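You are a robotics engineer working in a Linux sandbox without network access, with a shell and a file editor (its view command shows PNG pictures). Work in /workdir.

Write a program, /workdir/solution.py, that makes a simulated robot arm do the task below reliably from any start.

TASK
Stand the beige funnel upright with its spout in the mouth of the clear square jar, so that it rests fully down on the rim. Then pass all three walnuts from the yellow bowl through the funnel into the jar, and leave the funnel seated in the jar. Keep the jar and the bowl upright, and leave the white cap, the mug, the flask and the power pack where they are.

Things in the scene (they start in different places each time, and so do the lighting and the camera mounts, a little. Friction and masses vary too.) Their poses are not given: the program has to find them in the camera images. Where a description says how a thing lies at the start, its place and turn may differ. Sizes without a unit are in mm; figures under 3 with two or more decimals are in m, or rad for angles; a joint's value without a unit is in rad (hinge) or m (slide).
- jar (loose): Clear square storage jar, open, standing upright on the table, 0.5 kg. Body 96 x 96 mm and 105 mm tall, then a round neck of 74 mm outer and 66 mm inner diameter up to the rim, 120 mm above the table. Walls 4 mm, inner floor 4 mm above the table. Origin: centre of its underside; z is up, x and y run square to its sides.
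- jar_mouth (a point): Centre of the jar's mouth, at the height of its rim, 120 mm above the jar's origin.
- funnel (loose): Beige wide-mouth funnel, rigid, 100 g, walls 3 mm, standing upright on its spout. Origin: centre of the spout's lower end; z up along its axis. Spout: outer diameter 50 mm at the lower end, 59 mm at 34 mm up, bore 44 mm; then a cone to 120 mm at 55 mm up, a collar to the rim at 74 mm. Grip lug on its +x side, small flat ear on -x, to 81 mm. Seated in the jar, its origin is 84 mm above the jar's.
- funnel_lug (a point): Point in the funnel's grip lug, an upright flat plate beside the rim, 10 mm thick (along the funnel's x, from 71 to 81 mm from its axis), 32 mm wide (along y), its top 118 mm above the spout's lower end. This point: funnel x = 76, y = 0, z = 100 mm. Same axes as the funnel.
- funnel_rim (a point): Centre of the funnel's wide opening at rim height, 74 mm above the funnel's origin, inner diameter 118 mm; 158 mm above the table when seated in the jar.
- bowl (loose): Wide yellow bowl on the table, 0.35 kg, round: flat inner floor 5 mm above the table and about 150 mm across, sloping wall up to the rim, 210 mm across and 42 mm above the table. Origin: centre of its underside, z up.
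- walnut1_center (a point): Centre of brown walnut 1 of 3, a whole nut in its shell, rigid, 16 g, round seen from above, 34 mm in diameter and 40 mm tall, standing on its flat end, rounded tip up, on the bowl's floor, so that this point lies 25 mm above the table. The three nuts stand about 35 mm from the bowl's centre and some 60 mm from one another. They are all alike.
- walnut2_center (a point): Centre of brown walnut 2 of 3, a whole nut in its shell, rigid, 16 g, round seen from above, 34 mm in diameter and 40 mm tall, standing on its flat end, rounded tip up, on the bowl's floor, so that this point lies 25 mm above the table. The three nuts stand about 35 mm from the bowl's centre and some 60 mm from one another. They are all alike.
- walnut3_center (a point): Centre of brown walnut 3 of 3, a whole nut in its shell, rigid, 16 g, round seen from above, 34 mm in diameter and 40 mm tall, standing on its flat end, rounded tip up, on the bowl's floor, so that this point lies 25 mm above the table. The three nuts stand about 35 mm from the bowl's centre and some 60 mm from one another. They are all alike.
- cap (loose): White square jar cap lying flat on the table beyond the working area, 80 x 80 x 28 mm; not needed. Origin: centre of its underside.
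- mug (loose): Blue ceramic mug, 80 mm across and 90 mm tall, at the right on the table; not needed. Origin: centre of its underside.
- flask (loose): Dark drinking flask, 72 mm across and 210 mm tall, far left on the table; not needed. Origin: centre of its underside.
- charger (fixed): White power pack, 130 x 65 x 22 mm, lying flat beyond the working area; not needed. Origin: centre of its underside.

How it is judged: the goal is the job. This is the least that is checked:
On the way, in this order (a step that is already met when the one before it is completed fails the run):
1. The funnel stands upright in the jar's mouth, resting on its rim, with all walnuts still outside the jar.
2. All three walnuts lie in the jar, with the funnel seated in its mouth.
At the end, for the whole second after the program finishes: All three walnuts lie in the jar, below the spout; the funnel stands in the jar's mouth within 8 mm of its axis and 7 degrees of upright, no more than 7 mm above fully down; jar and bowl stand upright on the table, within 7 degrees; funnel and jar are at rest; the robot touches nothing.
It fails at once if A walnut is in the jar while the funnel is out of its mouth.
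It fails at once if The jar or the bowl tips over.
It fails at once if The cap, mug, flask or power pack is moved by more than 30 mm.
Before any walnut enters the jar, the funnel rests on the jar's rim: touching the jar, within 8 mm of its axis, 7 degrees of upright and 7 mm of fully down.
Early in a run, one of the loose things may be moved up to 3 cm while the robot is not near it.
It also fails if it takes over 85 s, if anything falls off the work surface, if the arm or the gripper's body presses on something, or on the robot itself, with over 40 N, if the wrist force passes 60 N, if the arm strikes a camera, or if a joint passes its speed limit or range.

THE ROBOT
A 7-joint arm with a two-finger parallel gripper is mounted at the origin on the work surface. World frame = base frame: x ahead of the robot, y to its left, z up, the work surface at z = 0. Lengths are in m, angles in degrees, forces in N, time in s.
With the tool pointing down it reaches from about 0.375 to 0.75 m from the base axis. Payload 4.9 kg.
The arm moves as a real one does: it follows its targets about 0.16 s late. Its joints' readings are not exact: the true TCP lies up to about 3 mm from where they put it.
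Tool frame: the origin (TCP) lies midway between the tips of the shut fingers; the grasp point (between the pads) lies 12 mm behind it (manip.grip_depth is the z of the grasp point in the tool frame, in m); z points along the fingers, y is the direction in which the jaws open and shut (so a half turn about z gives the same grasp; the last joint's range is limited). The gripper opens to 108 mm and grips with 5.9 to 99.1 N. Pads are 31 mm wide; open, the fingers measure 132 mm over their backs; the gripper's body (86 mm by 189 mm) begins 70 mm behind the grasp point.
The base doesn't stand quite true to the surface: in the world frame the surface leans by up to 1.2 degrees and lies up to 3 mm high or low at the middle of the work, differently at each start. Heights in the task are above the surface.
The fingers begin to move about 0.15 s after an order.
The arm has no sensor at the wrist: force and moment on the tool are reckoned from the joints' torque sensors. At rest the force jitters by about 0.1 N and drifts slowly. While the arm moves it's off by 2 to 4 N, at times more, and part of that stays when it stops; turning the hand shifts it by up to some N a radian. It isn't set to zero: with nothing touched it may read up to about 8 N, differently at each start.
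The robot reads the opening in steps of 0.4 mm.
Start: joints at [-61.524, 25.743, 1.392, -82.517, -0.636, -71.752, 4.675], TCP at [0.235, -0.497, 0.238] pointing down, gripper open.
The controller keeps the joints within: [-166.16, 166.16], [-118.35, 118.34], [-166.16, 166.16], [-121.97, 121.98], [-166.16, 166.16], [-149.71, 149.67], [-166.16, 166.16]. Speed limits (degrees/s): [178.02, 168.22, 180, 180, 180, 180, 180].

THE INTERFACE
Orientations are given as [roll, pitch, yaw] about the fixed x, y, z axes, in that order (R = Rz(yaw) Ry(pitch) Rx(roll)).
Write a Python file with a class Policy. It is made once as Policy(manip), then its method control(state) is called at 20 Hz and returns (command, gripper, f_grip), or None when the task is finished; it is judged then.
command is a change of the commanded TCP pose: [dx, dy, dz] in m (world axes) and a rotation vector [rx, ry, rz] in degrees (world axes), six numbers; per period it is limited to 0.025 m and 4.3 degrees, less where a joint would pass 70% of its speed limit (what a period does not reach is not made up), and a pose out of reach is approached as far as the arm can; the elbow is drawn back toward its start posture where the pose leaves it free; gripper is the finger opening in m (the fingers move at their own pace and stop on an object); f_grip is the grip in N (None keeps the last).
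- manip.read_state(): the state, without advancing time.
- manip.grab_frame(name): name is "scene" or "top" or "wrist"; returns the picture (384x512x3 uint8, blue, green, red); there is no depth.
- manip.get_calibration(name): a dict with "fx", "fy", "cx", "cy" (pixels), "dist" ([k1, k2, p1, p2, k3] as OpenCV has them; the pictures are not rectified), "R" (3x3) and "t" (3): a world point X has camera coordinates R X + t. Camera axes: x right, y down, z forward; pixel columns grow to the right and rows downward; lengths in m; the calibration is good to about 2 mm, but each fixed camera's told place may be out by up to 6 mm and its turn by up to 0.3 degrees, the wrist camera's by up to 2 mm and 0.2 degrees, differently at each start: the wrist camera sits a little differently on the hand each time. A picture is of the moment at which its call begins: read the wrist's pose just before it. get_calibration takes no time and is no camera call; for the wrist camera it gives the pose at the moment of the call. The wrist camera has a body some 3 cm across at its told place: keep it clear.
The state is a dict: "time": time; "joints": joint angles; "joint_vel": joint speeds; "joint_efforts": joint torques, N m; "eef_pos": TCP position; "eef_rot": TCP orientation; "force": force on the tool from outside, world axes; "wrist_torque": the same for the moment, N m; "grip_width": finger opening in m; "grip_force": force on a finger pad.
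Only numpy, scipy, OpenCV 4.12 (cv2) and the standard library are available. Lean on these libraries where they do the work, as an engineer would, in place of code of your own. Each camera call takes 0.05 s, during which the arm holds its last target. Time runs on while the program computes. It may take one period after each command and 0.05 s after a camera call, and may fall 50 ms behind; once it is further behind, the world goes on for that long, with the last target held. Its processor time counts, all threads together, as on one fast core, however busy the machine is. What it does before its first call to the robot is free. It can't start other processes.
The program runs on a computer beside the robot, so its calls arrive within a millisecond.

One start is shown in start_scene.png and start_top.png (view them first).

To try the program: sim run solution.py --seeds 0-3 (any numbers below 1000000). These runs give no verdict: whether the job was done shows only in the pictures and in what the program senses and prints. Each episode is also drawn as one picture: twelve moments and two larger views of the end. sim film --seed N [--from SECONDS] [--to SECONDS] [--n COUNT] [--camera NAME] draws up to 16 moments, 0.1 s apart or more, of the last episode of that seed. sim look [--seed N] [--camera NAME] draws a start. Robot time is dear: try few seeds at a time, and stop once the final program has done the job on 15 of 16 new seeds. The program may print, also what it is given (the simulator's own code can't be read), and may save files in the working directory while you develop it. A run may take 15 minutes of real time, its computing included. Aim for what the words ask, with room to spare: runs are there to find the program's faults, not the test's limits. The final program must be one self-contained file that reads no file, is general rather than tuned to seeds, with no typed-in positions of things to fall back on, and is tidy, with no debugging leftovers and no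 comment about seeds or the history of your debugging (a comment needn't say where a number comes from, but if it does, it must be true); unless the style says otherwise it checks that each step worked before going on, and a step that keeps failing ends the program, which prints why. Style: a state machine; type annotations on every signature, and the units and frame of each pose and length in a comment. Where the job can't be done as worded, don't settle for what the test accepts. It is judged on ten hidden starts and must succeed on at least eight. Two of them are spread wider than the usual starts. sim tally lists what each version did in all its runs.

View /workdir/start_scene.png

View /workdir/start_top.png

```bash
cd /workdir; ls -la; sim --help; sim run --help; sim look --help; sim film --help; nproc; python3 -V
```

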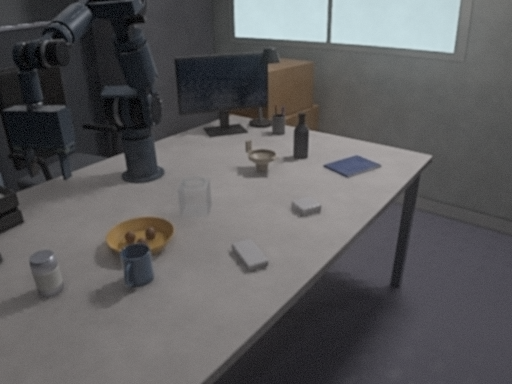

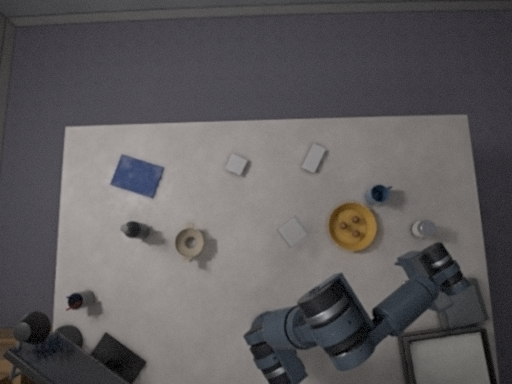

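```text
total 516
drwxr-xr-x  3 agent agent   4096 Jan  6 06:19 .
drwxr-xr-x 23 root  root    4096 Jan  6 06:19 ..
drwxr-xr-x  2 agent agent   4096 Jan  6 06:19 pics
-rw-r--r--  1 agent agent 256425 Jan  1  1970 start_scene.png
-rw-r--r--  1 agent agent 254909 Jan  1  1970 start_top.png
usage: sim [-h] {run,look,film,tally} ...

positional arguments:
  {run,look,film,tally}

options:
  -h, --help            show this help message and exit
usage: sim run [-h] [--seeds SEEDS] [--film] program

positional arguments:
  program

options:
  -h, --help     show this help message and exit
  --seeds SEEDS
  --film
usage: sim look [-h] [--seed SEED] [--camera CAMERA]

options:
  -h, --help       show this help message and exit
  --seed SEED
  --camera CAMERA
usage: sim film [-h] [--seed SEED] [--from START] [--to STOP] [--n N]
                [--camera CAMERA]

options:
  -h, --help       show this help message and exit
  --seed SEED
  --from START
  --to STOP
  --n N
  --camera CAMERA
4
Python 3.13.15
```

```bash
cd /workdir; mkdir -p d; cat > p0.py <<'E'
import numpy as np, cv2, pickle, time, os
class Policy:
    def __init__(s, m):
        s.m=m
        print([a for a in dir(m) if not a.startswith('_')], m.grip_depth)
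        st=m.read_state(); print(st)
        d={'st':st}
        for n in ['scene','top','wrist']:
            c=m.get_calibration(n); print(n,c, -np.array(c['R']).T@np.array(c['t']))
            d[n]=(c,[m.grab_frame(n) for i in range(4)])
        k=len([f for f in os.listdir('d') if f.startswith('s0_')])
        pickle.dump(d,open(f'd/s0_{time.time():.3f}.pkl','wb'))
    def control(s, st):
        return None
E
sim run p0.py --seeds 0; ls d pics; python3 -c "import cv2,scipy,matplotlib"
```

```text
seed 0: ran (1.9 s)
  peaks (forces smoothed over 0.04 s; joint_speed as a share of its limit): {'wrist_N': 0.04, 'joint_speed': 0.0}
  printed:
    ['MotionError', 'get_calibration', 'grab_frame', 'grip_depth', 'read_state'] -0.0115
    {'time': 0.0, 'joints': array([-61.52400937,  25.7440499 ,   1.3952772 , -82.53861604,
            -0.6332629 , -71.75380598,   4.67551871]), 'joint_vel': array([-0.05714219, -0.01681034, -0.05287301,  0.00478566,  0.00408655,
            0.0936101 ,  0.01314898]), 'joint_efforts': array([ -2.24324596, -46.32914959,  -3.9079235 ,  17.18899502,
            -1.91645429,   0.5443527 ,   0.12749464]), 'eef_pos': array([ 0.23460948, -0.49722807,  0.23831411]), 'eef_rot': array([-1.79997689e+02,  2.90518396e-02, -6.47441083e+01]), 'force': array([ 2.3702244 ,  2.85060398, -4.66600033]), 'wrist_torque': array([ 0.4512001 , -0.18120939,  0.11684845]), 'grip_force': 0.0, 'grip_width': 0.10767499999999999}
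    scene {'fx': 417.10692205666624, 'fy': 417.10692205666624, 'cx': 253.68972442976965, 'cy': 188.2194501202136, 'dist': array([-0.11559223,  0.        ,  0.        ,  0.        ,  0.        ]), 'R': array([[ 0.78878883,  0.61460997,  0.00817088],
           [ 0.2643651 , -0.32722462, -0.90721284],
           [-0.55490835,  0.71775945, -0.42059255]]), 't': array([-0.49331694, -0.05756603,  1.78418041])} [ 1.39439794 -0.99625186  0.70221918]
    top {'fx': 363.780827706066, 'fy': 363.780827706066, 'cx': 258.65776012092994, 'cy': 188.3982803434581, 'dist': array([-0.03659328,  0.        ,  0.        ,  0.        ,  0.        ]), 'R': array([[-0.00730359, -0.99992017, -0.01031035],
           [-0.9841502 ,  0.00901459, -0.17710766],
           [ 0.17718647,  0.00885341, -0.98413748]]), 't': array([0.02861361, 0.61255381, 1.52070807])} [0.33360504 0.00962595 1.60536879]
    wrist {'fx': 292.31702431599507, 'fy': 292.31702431599507, 'cx': 252.02632522400114, 'cy': 191.55664589456734, 'dist': array([-0.01090772,  0.        ,  0.        ,  0.        ,  0.        ]), 'R': array([[-9.04198521e-01, -4.27112029e-01, -5.90915282e-04],
           [-4.12089593e-01,  8.72030566e-01,  2.64092520e-01],
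           [-1.12281796e-01,  2.39035576e-01, -9.64497170e-01]]), 't': array([-0.00770536,  0.49638472,  0.5780899 ])} [ 0.26249677 -0.57433775  0.42647003]
1 run
d:
s0_1799216403.408.pkl

pics:
Traceback (most recent call last):
  File "<string>", line 1, in <module>
    import cv2,scipy,matplotlib
ModuleNotFoundError: No module named 'matplotlib'
```

```bash
cd /workdir; for s in 1 2 3 4 5 6; do sim look --seed $s --camera top; done; sim look --seed 0 --camera wrist; sim look --seed 0; ls pics; python3 -c "
import pickle,glob,cv2,numpy as np
d=pickle.load(open(glob.glob('d/s0*')[0],'rb'))
t=np.mean(d['top'][1],0).astype('uint8');s=np.mean(d['scene'][1],0).astype('uint8')
cv2.imwrite('a.png',np.vstack([cv2.resize(t[130:290,130:430],None,fx=4,fy=4,interpolation=cv2.INTER_CUBIC),cv2.resize(s[120:280,60:360],None,fx=4,fy=4,interpolation=cv2.INTER_CUBIC)]))
cv2.imwrite('b.png',d['wrist'][1][0])
print(np.std(np.array(d['top'][1],float),0,ddof=1).mean())
"
```

View /workdir/a.png

View /workdir/b.png

```text
picture: /workdir/pics/look_1.png
picture: /workdir/pics/look_2.png
picture: /workdir/pics/look_3.png
picture: /workdir/pics/look_4.png
picture: /workdir/pics/look_5.png
picture: /workdir/pics/look_6.png
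picture: /workdir/pics/look_7.png
picture: /workdir/pics/look_8.png
look_1.png
look_2.png
look_3.png
look_4.png
look_5.png
look_6.png
look_7.png
look_8.png
2.2235505481519144
```

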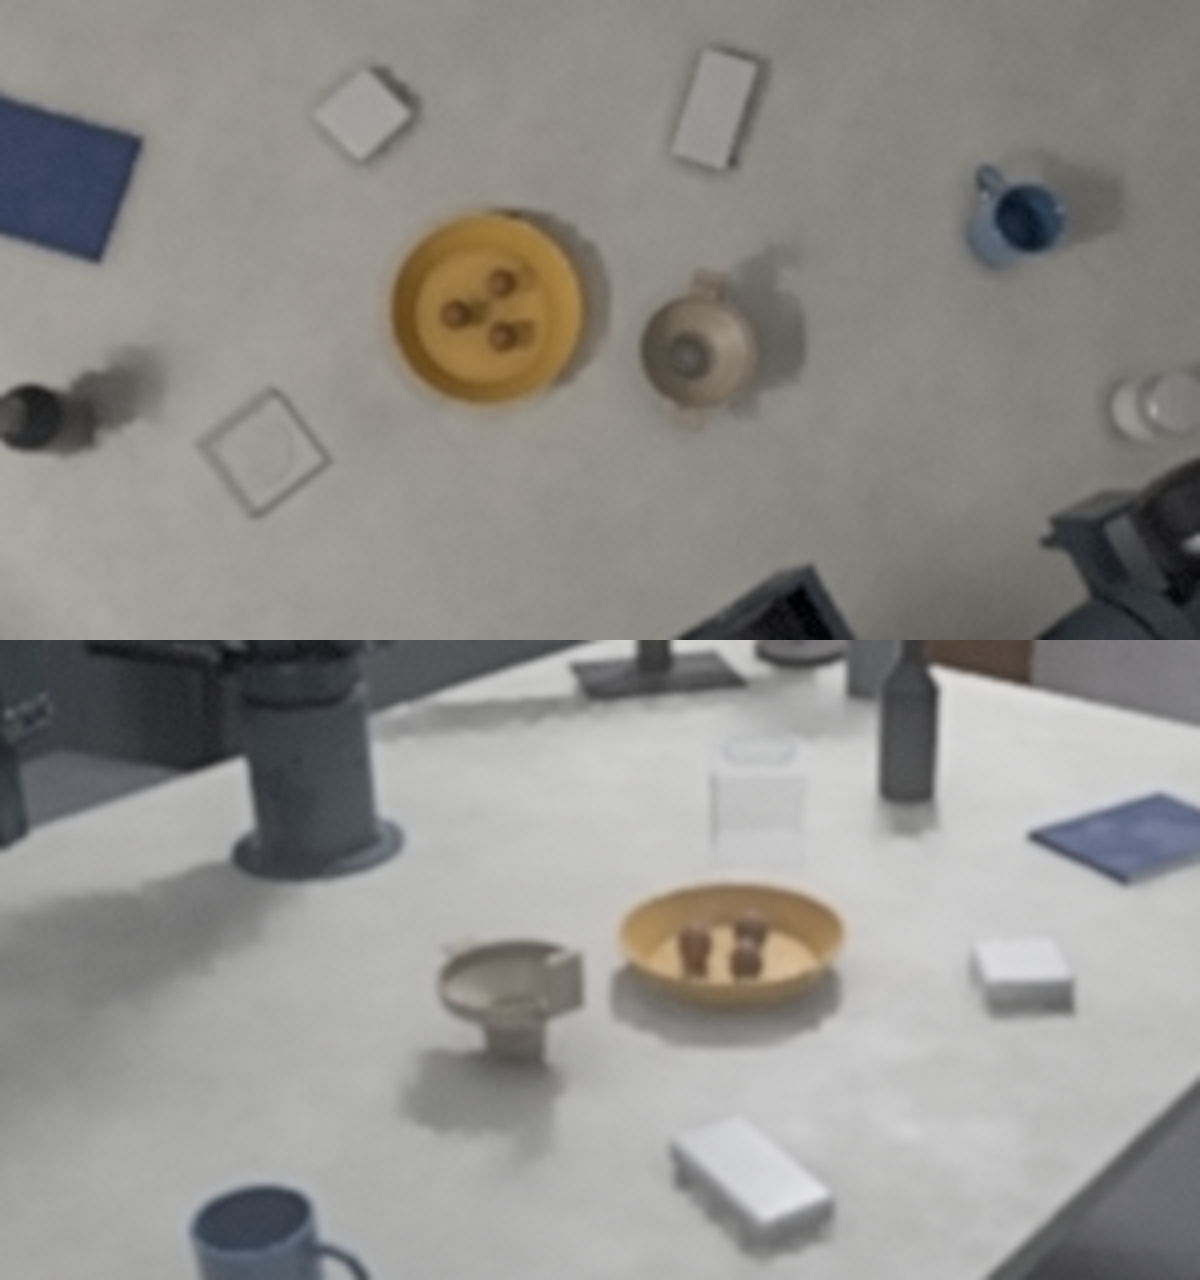

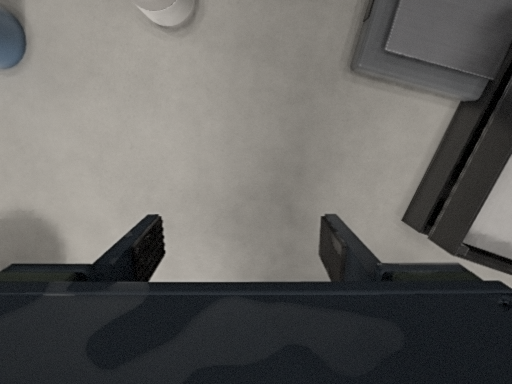

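```bash
cd /workdir; for s in 7 8 9 10 11 12; do sim look --seed $s --camera top; done; python3 -c "
import cv2,numpy as np
I=[cv2.imread(f'pics/look_{i}.png') for i in [1,2,3,4,5,6,9,10,11,12,13,14]]
print(I[0].shape)
I=[cv2.resize(i[110:330,90:450],None,fx=1.6,fy=1.6,interpolation=cv2.INTER_CUBIC) for i in I]
cv2.imwrite('a.png',np.vstack([np.hstack(I[k*3:k*3+3]) for k in range(4)]))"
```

View /workdir/a.png

```text
picture: /workdir/pics/look_9.png
picture: /workdir/pics/look_10.png
picture: /workdir/pics/look_11.png
picture: /workdir/pics/look_12.png
picture: /workdir/pics/look_13.png
picture: /workdir/pics/look_14.png
(384, 512, 3)
```

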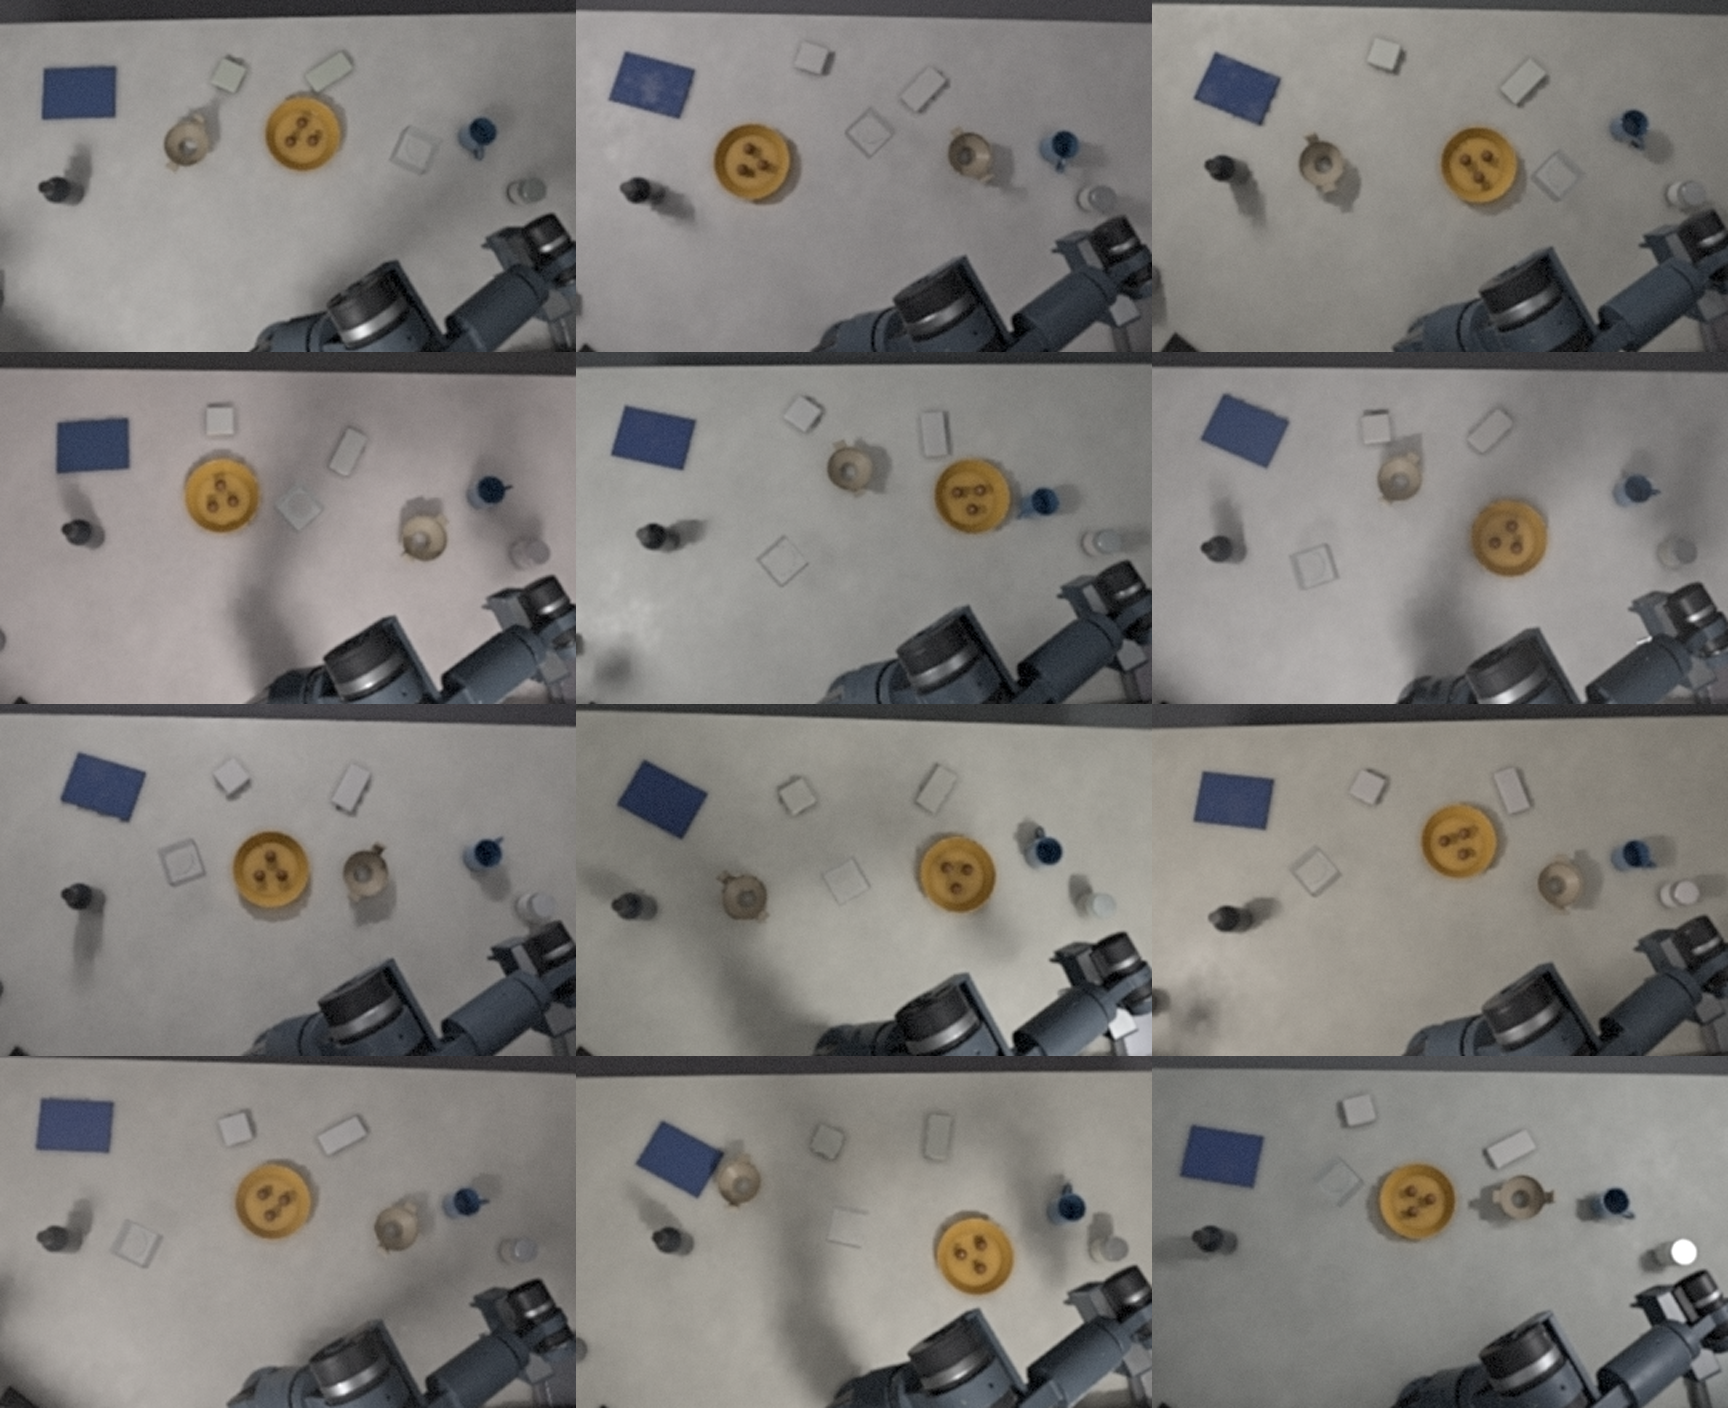

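```bash
cd /workdir; cat > p1.py <<'E'
import numpy as np, cv2, pickle, time, os
from scipy.spatial.transform import Rotation as Ro
def down(yaw): return Ro.from_euler('xyz',[180,0,yaw],degrees=True)
class Policy:
    def __init__(s, m):
        s.m=m; s.g=s.run(); s.d={}
    def snap(s,key,n,k=3):
        s.d[key]=(s.m.get_calibration(n),[s.m.grab_frame(n) for i in range(k)],s.m.read_state())
    def move(s,p,yaw):
        p=np.array(p); dp=p-s.p; dr=(down(yaw)*s.R.inv()).as_rotvec(degrees=True)
        n=int(max(np.linalg.norm(dp)/0.012,np.linalg.norm(dr)/2.5,6))
        u=np.linspace(0,1,n+1); u=u*u*(3-2*u)
        for d in np.diff(u): yield (np.r_[dp*d,dr*d],0.108,20)
        s.p=p; s.R=down(yaw)
        for i in range(10):
            yield (np.zeros(6),0.108,20)
            if i in(3,5,7,9): print(np.round((s.st['eef_pos']-p)*1000,1),end=' ')
        print(s.st['time'],s.st['joints'].round(),s.st['force'].round(1))
    def run(s):
        s.p=s.st['eef_pos']; s.R=Ro.from_euler('xyz',s.st['eef_rot'],degrees=True)
        s.snap('top','top',4); s.snap('scene','scene',4)
        yield from s.move([0.27,-0.45,0.30],-55)
        for i,y in enumerate([-0.25,0,0.25]):
            yield from s.move([0.50,y,0.28],y*100)
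            s.snap(f'w{i}','wrist')
        for i,y in enumerate([0.25,0,-0.25]):
            yield from s.move([0.50,y,0.19],y*100)
            s.snap(f'v{i}','wrist')
        pickle.dump(s.d,open(f'd/s1_{time.time():.3f}.pkl','wb'))
    def control(s, st):
        s.st=st
        return next(s.g,None)
E
sim run p1.py --seeds 0-1;  python3 -c "
import pickle,glob,cv2,numpy as np
rows=[]
for f in sorted(glob.glob('d/s1*')):
  d=pickle.load(open(f,'rb'))
  for ks in (['w2','w1','w0'],['v0','v1','v2']):
    rows.append(np.hstack([np.mean(d[k][1],0).astype('uint8') for k in ks]))
cv2.imwrite('a.png',np.vstack(rows))
"
```

View /workdir/a.png

```text
seed 0: ran (12.05 s)
  peaks (forces smoothed over 0.04 s; joint_speed as a share of its limit): {'wrist_N': 2.54, 'joint_speed': 0.24}
  printed:
    [ 0.2 -1.5 -0.2] [-0.1 -0.5 -0.3] [-0.6 -0.5 -0.5] [-0.8 -0.6 -0.4] 1.25 [-57.  20.   4. -81.  -1. -79.   1.] [ 1.8  2.6 -5.4]
    [-0.7 -0.4  0.1] [-0.8 -1.3  0.5] [-0.6 -1.2  0.5] [-0.4 -0.9  0.4] 3.0 [-31.  24.  12. -79.  -5. -78.   7.] [-3.   1.7 -5.8]
    [-0.5 -0.7  0.6] [-0.4 -1.5  0.4] [-0.3 -1.4  0.2] [-0.1 -1.   0.1] 4.65 [ -6.  16.  14. -90.  -4. -75.   8.] [-5.4 -0.3 -6. ]
    [-0.4 -0.8 -0.3] [ 0.4 -1.6  0.4] [ 0.5 -1.4  0.6] [ 0.4 -1.   0.5] 6.3 [ 19.  23.  18. -80.  -7. -78.  12.] [-7.1 -3.1 -6.4]
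    [-0.5 -0.7  2. ] [ 0.3 -0.   1.4] [ 0.2 -0.1  1.3] [-0.1 -0.3  0.9] 7.3 [ 23.  27.  12. -88.  -6. -65.  11.] [-8.1 -2.5 -4.6]
    [-0.5  0.6  0.4] [-0.2  0.8  0.2] [-0.1  0.6  0.2] [-0.   0.4  0.2] 8.95 [  6.  23.  -2. -95.   1. -62.   4.] [-6.2  1.3 -5. ]
    [-0.7  0.4 -0.5] [ 0.1  1.  -0.4] [0.7 1.  0. ] [0.8 0.5 0.5] 10.6 [-19.  31.  -6. -84.   3. -66.  -0.] [-3.1  3.  -5. ]
seed 1: ran (12.05 s)
  peaks (forces smoothed over 0.04 s; joint_speed as a share of its limit): {'wrist_N': 2.55, 'joint_speed': 0.24}
  printed:
    [ 0.2 -1.5 -0.2] [-0.1 -0.5 -0.3] [-0.6 -0.5 -0.5] [-0.8 -0.6 -0.4] 1.25 [-57.  20.   4. -81.  -1. -79.   1.] [ 0.7 -2.2 -0.8]
    [-0.7 -0.4  0.1] [-0.8 -1.3  0.5] [-0.6 -1.2  0.6] [-0.4 -0.9  0.4] 3.0 [-31.  24.  12. -79.  -5. -78.   7.] [ 0.4  0.6 -2. ]
    [-0.5 -0.7  0.6] [-0.4 -1.4  0.5] [-0.2 -1.4  0.2] [-0.1 -1.   0.1] 4.65 [ -6.  16.  14. -90.  -4. -75.   8.] [ 1.4  1.4 -1.8]
    [-0.3 -0.8 -0.3] [ 0.4 -1.6  0.4] [ 0.5 -1.4  0.6] [ 0.4 -1.   0.5] 6.3 [ 19.  23.  18. -80.  -7. -78.  12.] [-0.2  4.1 -1.5]
    [-0.5 -0.7  2. ] [ 0.4 -0.   1.4] [ 0.2 -0.1  1.3] [-0.1 -0.3  0.9] 7.3 [ 23.  27.  12. -88.  -6. -65.  11.] [ 2.4  4.1 -0.4]
    [-0.4  0.6  0.4] [-0.2  0.8  0.2] [-0.1  0.6  0.2] [-0.   0.4  0.2] 8.95 [  6.  23.  -2. -95.   1. -62.   4.] [ 1.4  3.4 -0.5]
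    [-0.7  0.4 -0.5] [ 0.1  1.1 -0.4] [0.7 1.  0. ] [0.9 0.5 0.5] 10.6 [-19.  31.  -6. -84.   3. -66.  -0.] [ 3.6  0.1 -1.4]
seed 0 drawn, picture: /workdir/pics/film_3_0.png
seed 1 drawn, picture: /workdir/pics/film_3_1.png
2 run
```

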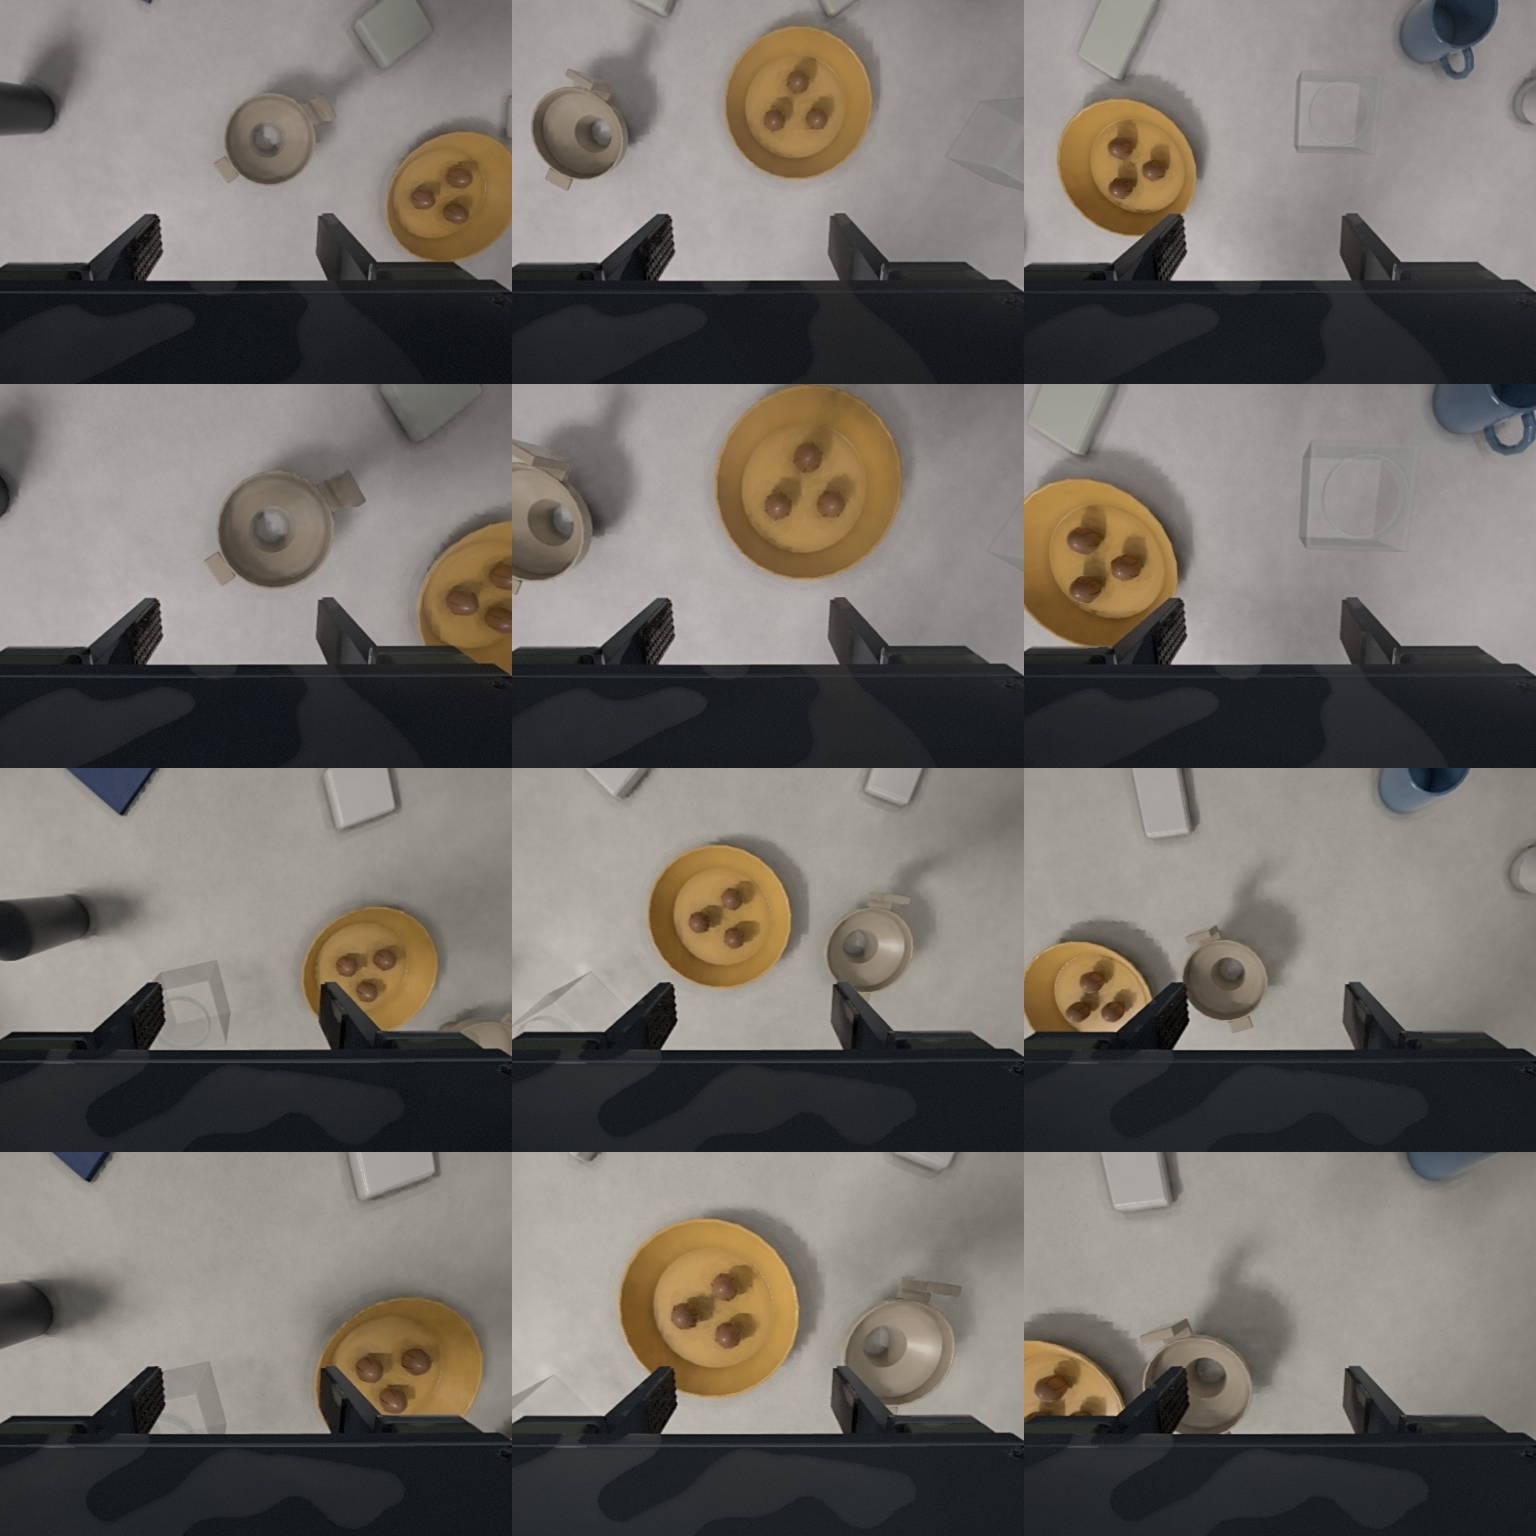

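```bash
cd /workdir; cat > p0.py <<'E'
import numpy as np, cv2, pickle, time, os
class Policy:
    def __init__(s, m):
        d={}
        for n in ['scene','top']:
            c=m.get_calibration(n)
            d[n]=(c,[m.grab_frame(n) for i in range(6)])
        k=f"{abs(d['top'][0]['t'][0])*1e6:.0f}"
        print(k)
        pickle.dump(d,open(f'd/f_{k}.pkl','wb'))
    def control(s, st):
        return None
E
sim run p0.py --seeds 0-23 | grep -E "^seed.*ran|^    " | paste - - | tee seedmap.txt; python3 -c "
import pickle,glob,cv2,numpy as np
F=sorted(glob.glob('d/s1*'))
d=pickle.load(open(F[0],'rb'));e=pickle.load(open(F[1],'rb'))
def z(d,k,x,y,n=180):
  i=np.mean(d[k][1],0)[y:y+n,x:x+n]; m=np.median(i); i=np.clip((i-m)*3+128,0,255).astype('uint8')
  return cv2.resize(i,(720,720),interpolation=cv2.INTER_CUBIC)
cv2.imwrite('a.png',np.vstack([np.hstack([z(d,'v2',245,25),z(d,'v0',195,50)]),np.hstack([z(e,'w2',100,140),z(e,'v1',300,100)])]))
"
```

View /workdir/a.png

```text
seed 0: ran (1.9 s)	    28614
seed 1: ran (1.9 s)	    53351
seed 2: ran (1.9 s)	    15595
seed 3: ran (1.9 s)	    35328
seed 4: ran (1.9 s)	    36392
seed 5: ran (1.9 s)	    36226
seed 6: ran (1.9 s)	    12725
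seed 7: ran (1.9 s)	    30774
seed 8: ran (1.9 s)	    1566
seed 9: ran (1.9 s)	    47581
seed 10: ran (1.9 s)	    7095
seed 11: ran (1.9 s)	    50146
seed 12: ran (1.9 s)	    25509
seed 13: ran (1.9 s)	    43865
seed 14: ran (1.9 s)	    14684
seed 15: ran (1.9 s)	    41609
seed 16: ran (1.9 s)	    53957
seed 17: ran (1.9 s)	    44863
seed 18: ran (1.9 s)	    35076
seed 19: ran (1.9 s)	    25143
seed 20: ran (1.9 s)	    11716
seed 21: ran (1.9 s)	    33443
seed 22: ran (1.9 s)	    51300
seed 23: ran (1.9 s)	    18415
```

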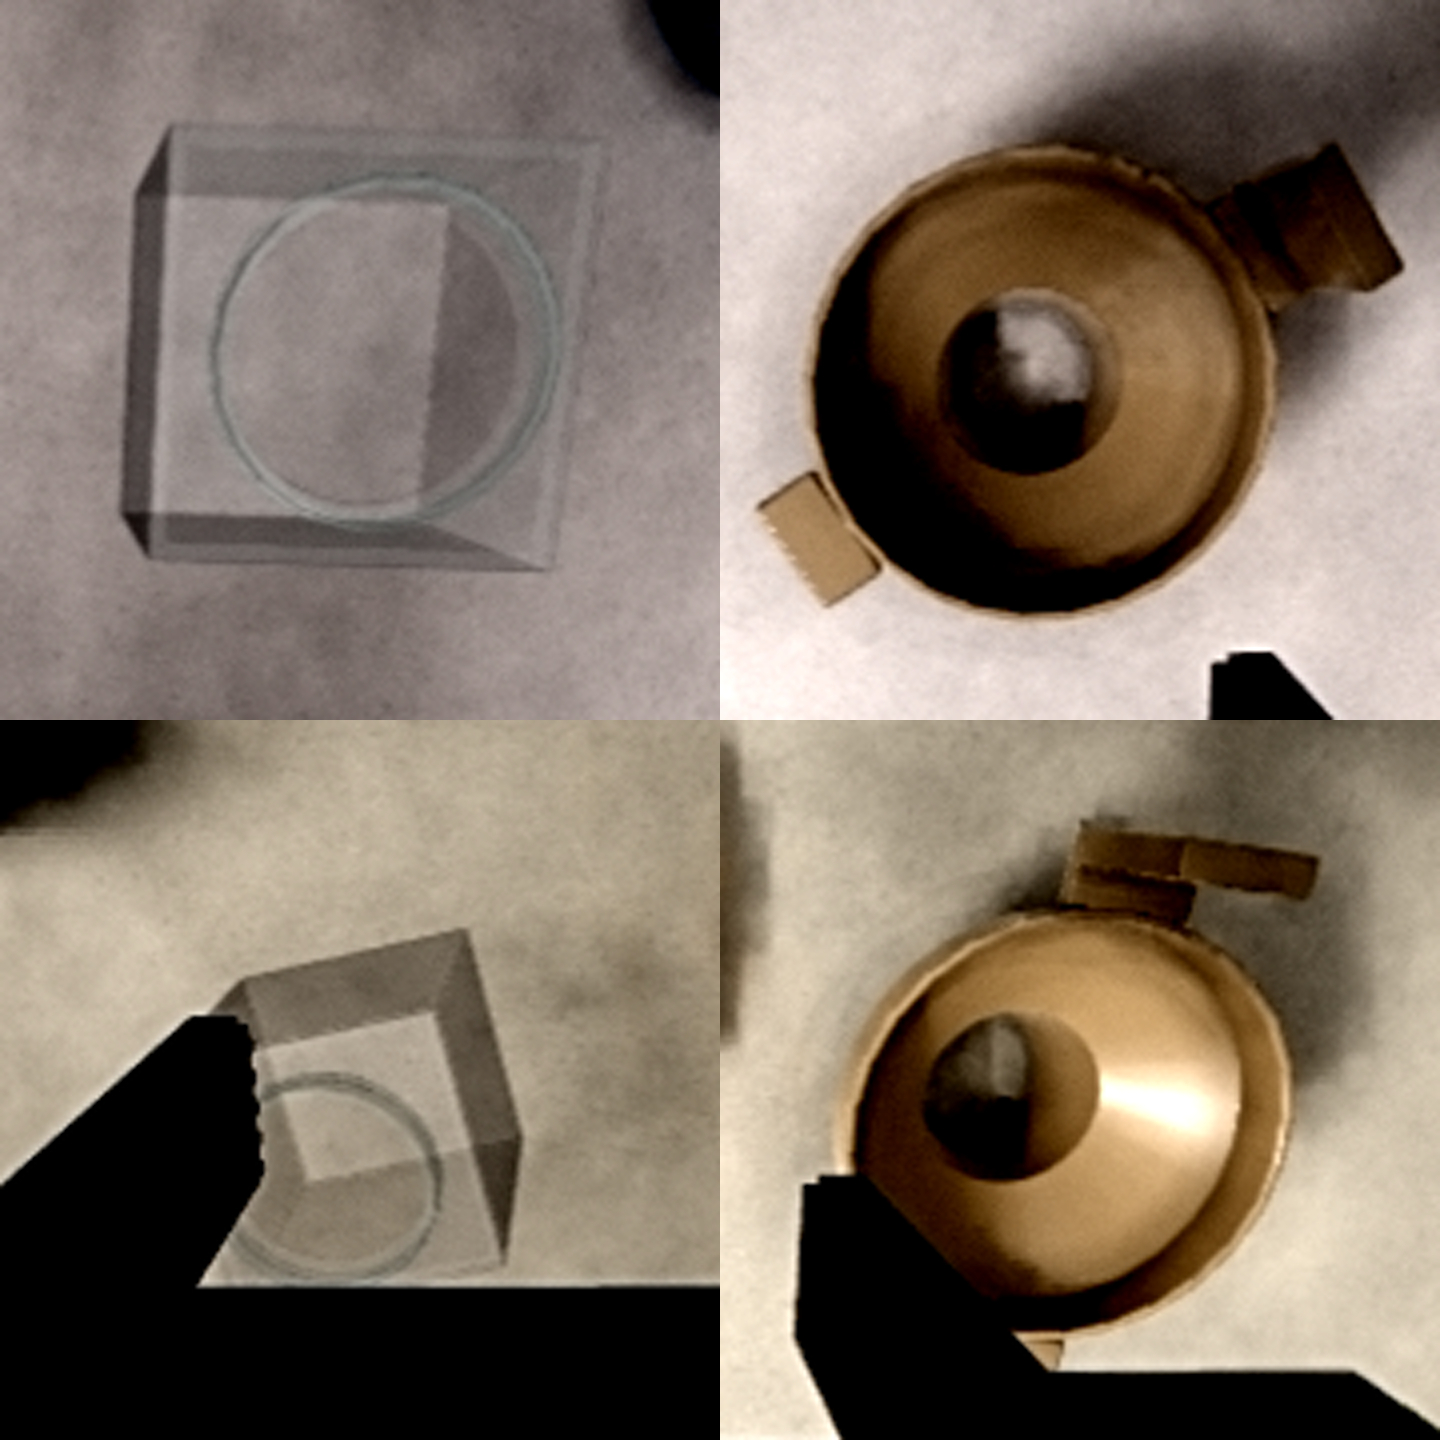

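```bash
cd /workdir; cat > vis.py <<'E'
import numpy as np, cv2, pickle, glob
from scipy import ndimage, optimize
SEED={int(l.split()[1][:-1]):l.split()[-1] for l in open('seedmap.txt')}
def load(s): return pickle.load(open(f'd/f_{SEED[s]}.pkl','rb'))
class View:
    def __init__(s,c,fr):
        s.K=np.array([[c['fx'],0,c['cx']],[0,c['fy'],c['cy']],[0,0,1]]); s.R=np.array(c['R']); s.t=np.array(c['t'])
        s.img=cv2.undistort(np.mean(fr,0,dtype=np.float32),s.K,np.array(c['dist']))
        s.log=np.log(s.img+8)
    def plan(s,im,lo,hi,z,res):
        H=s.K@np.c_[s.R[:,1]*res,s.R[:,0]*res,s.R@[lo[0],lo[1],z]+s.t]
        n=np.round((np.array(hi)-lo)/res).astype(int)
        return cv2.warpPerspective(im,H,(n[1],n[0]),flags=cv2.INTER_CUBIC|cv2.WARP_INVERSE_MAP,borderMode=cv2.BORDER_REPLICATE)
E
python3 -c "
from vis import *
A=[];B=[]
for s in range(24):
  v=View(*load(s)['top'])
  g=v.plan(v.log.mean(2),(0.25,-0.6),(0.9,0.6),0.07,0.003); c=v.plan(v.log[...,2]-v.log[...,0],(0.25,-0.6),(0.9,0.6),0.07,0.003)
  A.append(np.clip(128+(g-cv2.GaussianBlur(g,(0,0),10))*700,0,255)[::-1,::-1]); B.append(np.clip(80+(c-np.median(c))*300,0,255)[::-1,::-1])
for n,A in (('a',A),('b',B)): cv2.imwrite(n+'.png',np.vstack([np.hstack(A[k*4:k*4+4]) for k in range(6)]))
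"
```

View /workdir/a.png

View /workdir/b.png

```text
[ WARN:0@1.050] global loadsave.cpp:1063 imwrite_ Unsupported depth image for selected encoder is fallbacked to CV_8U.
```

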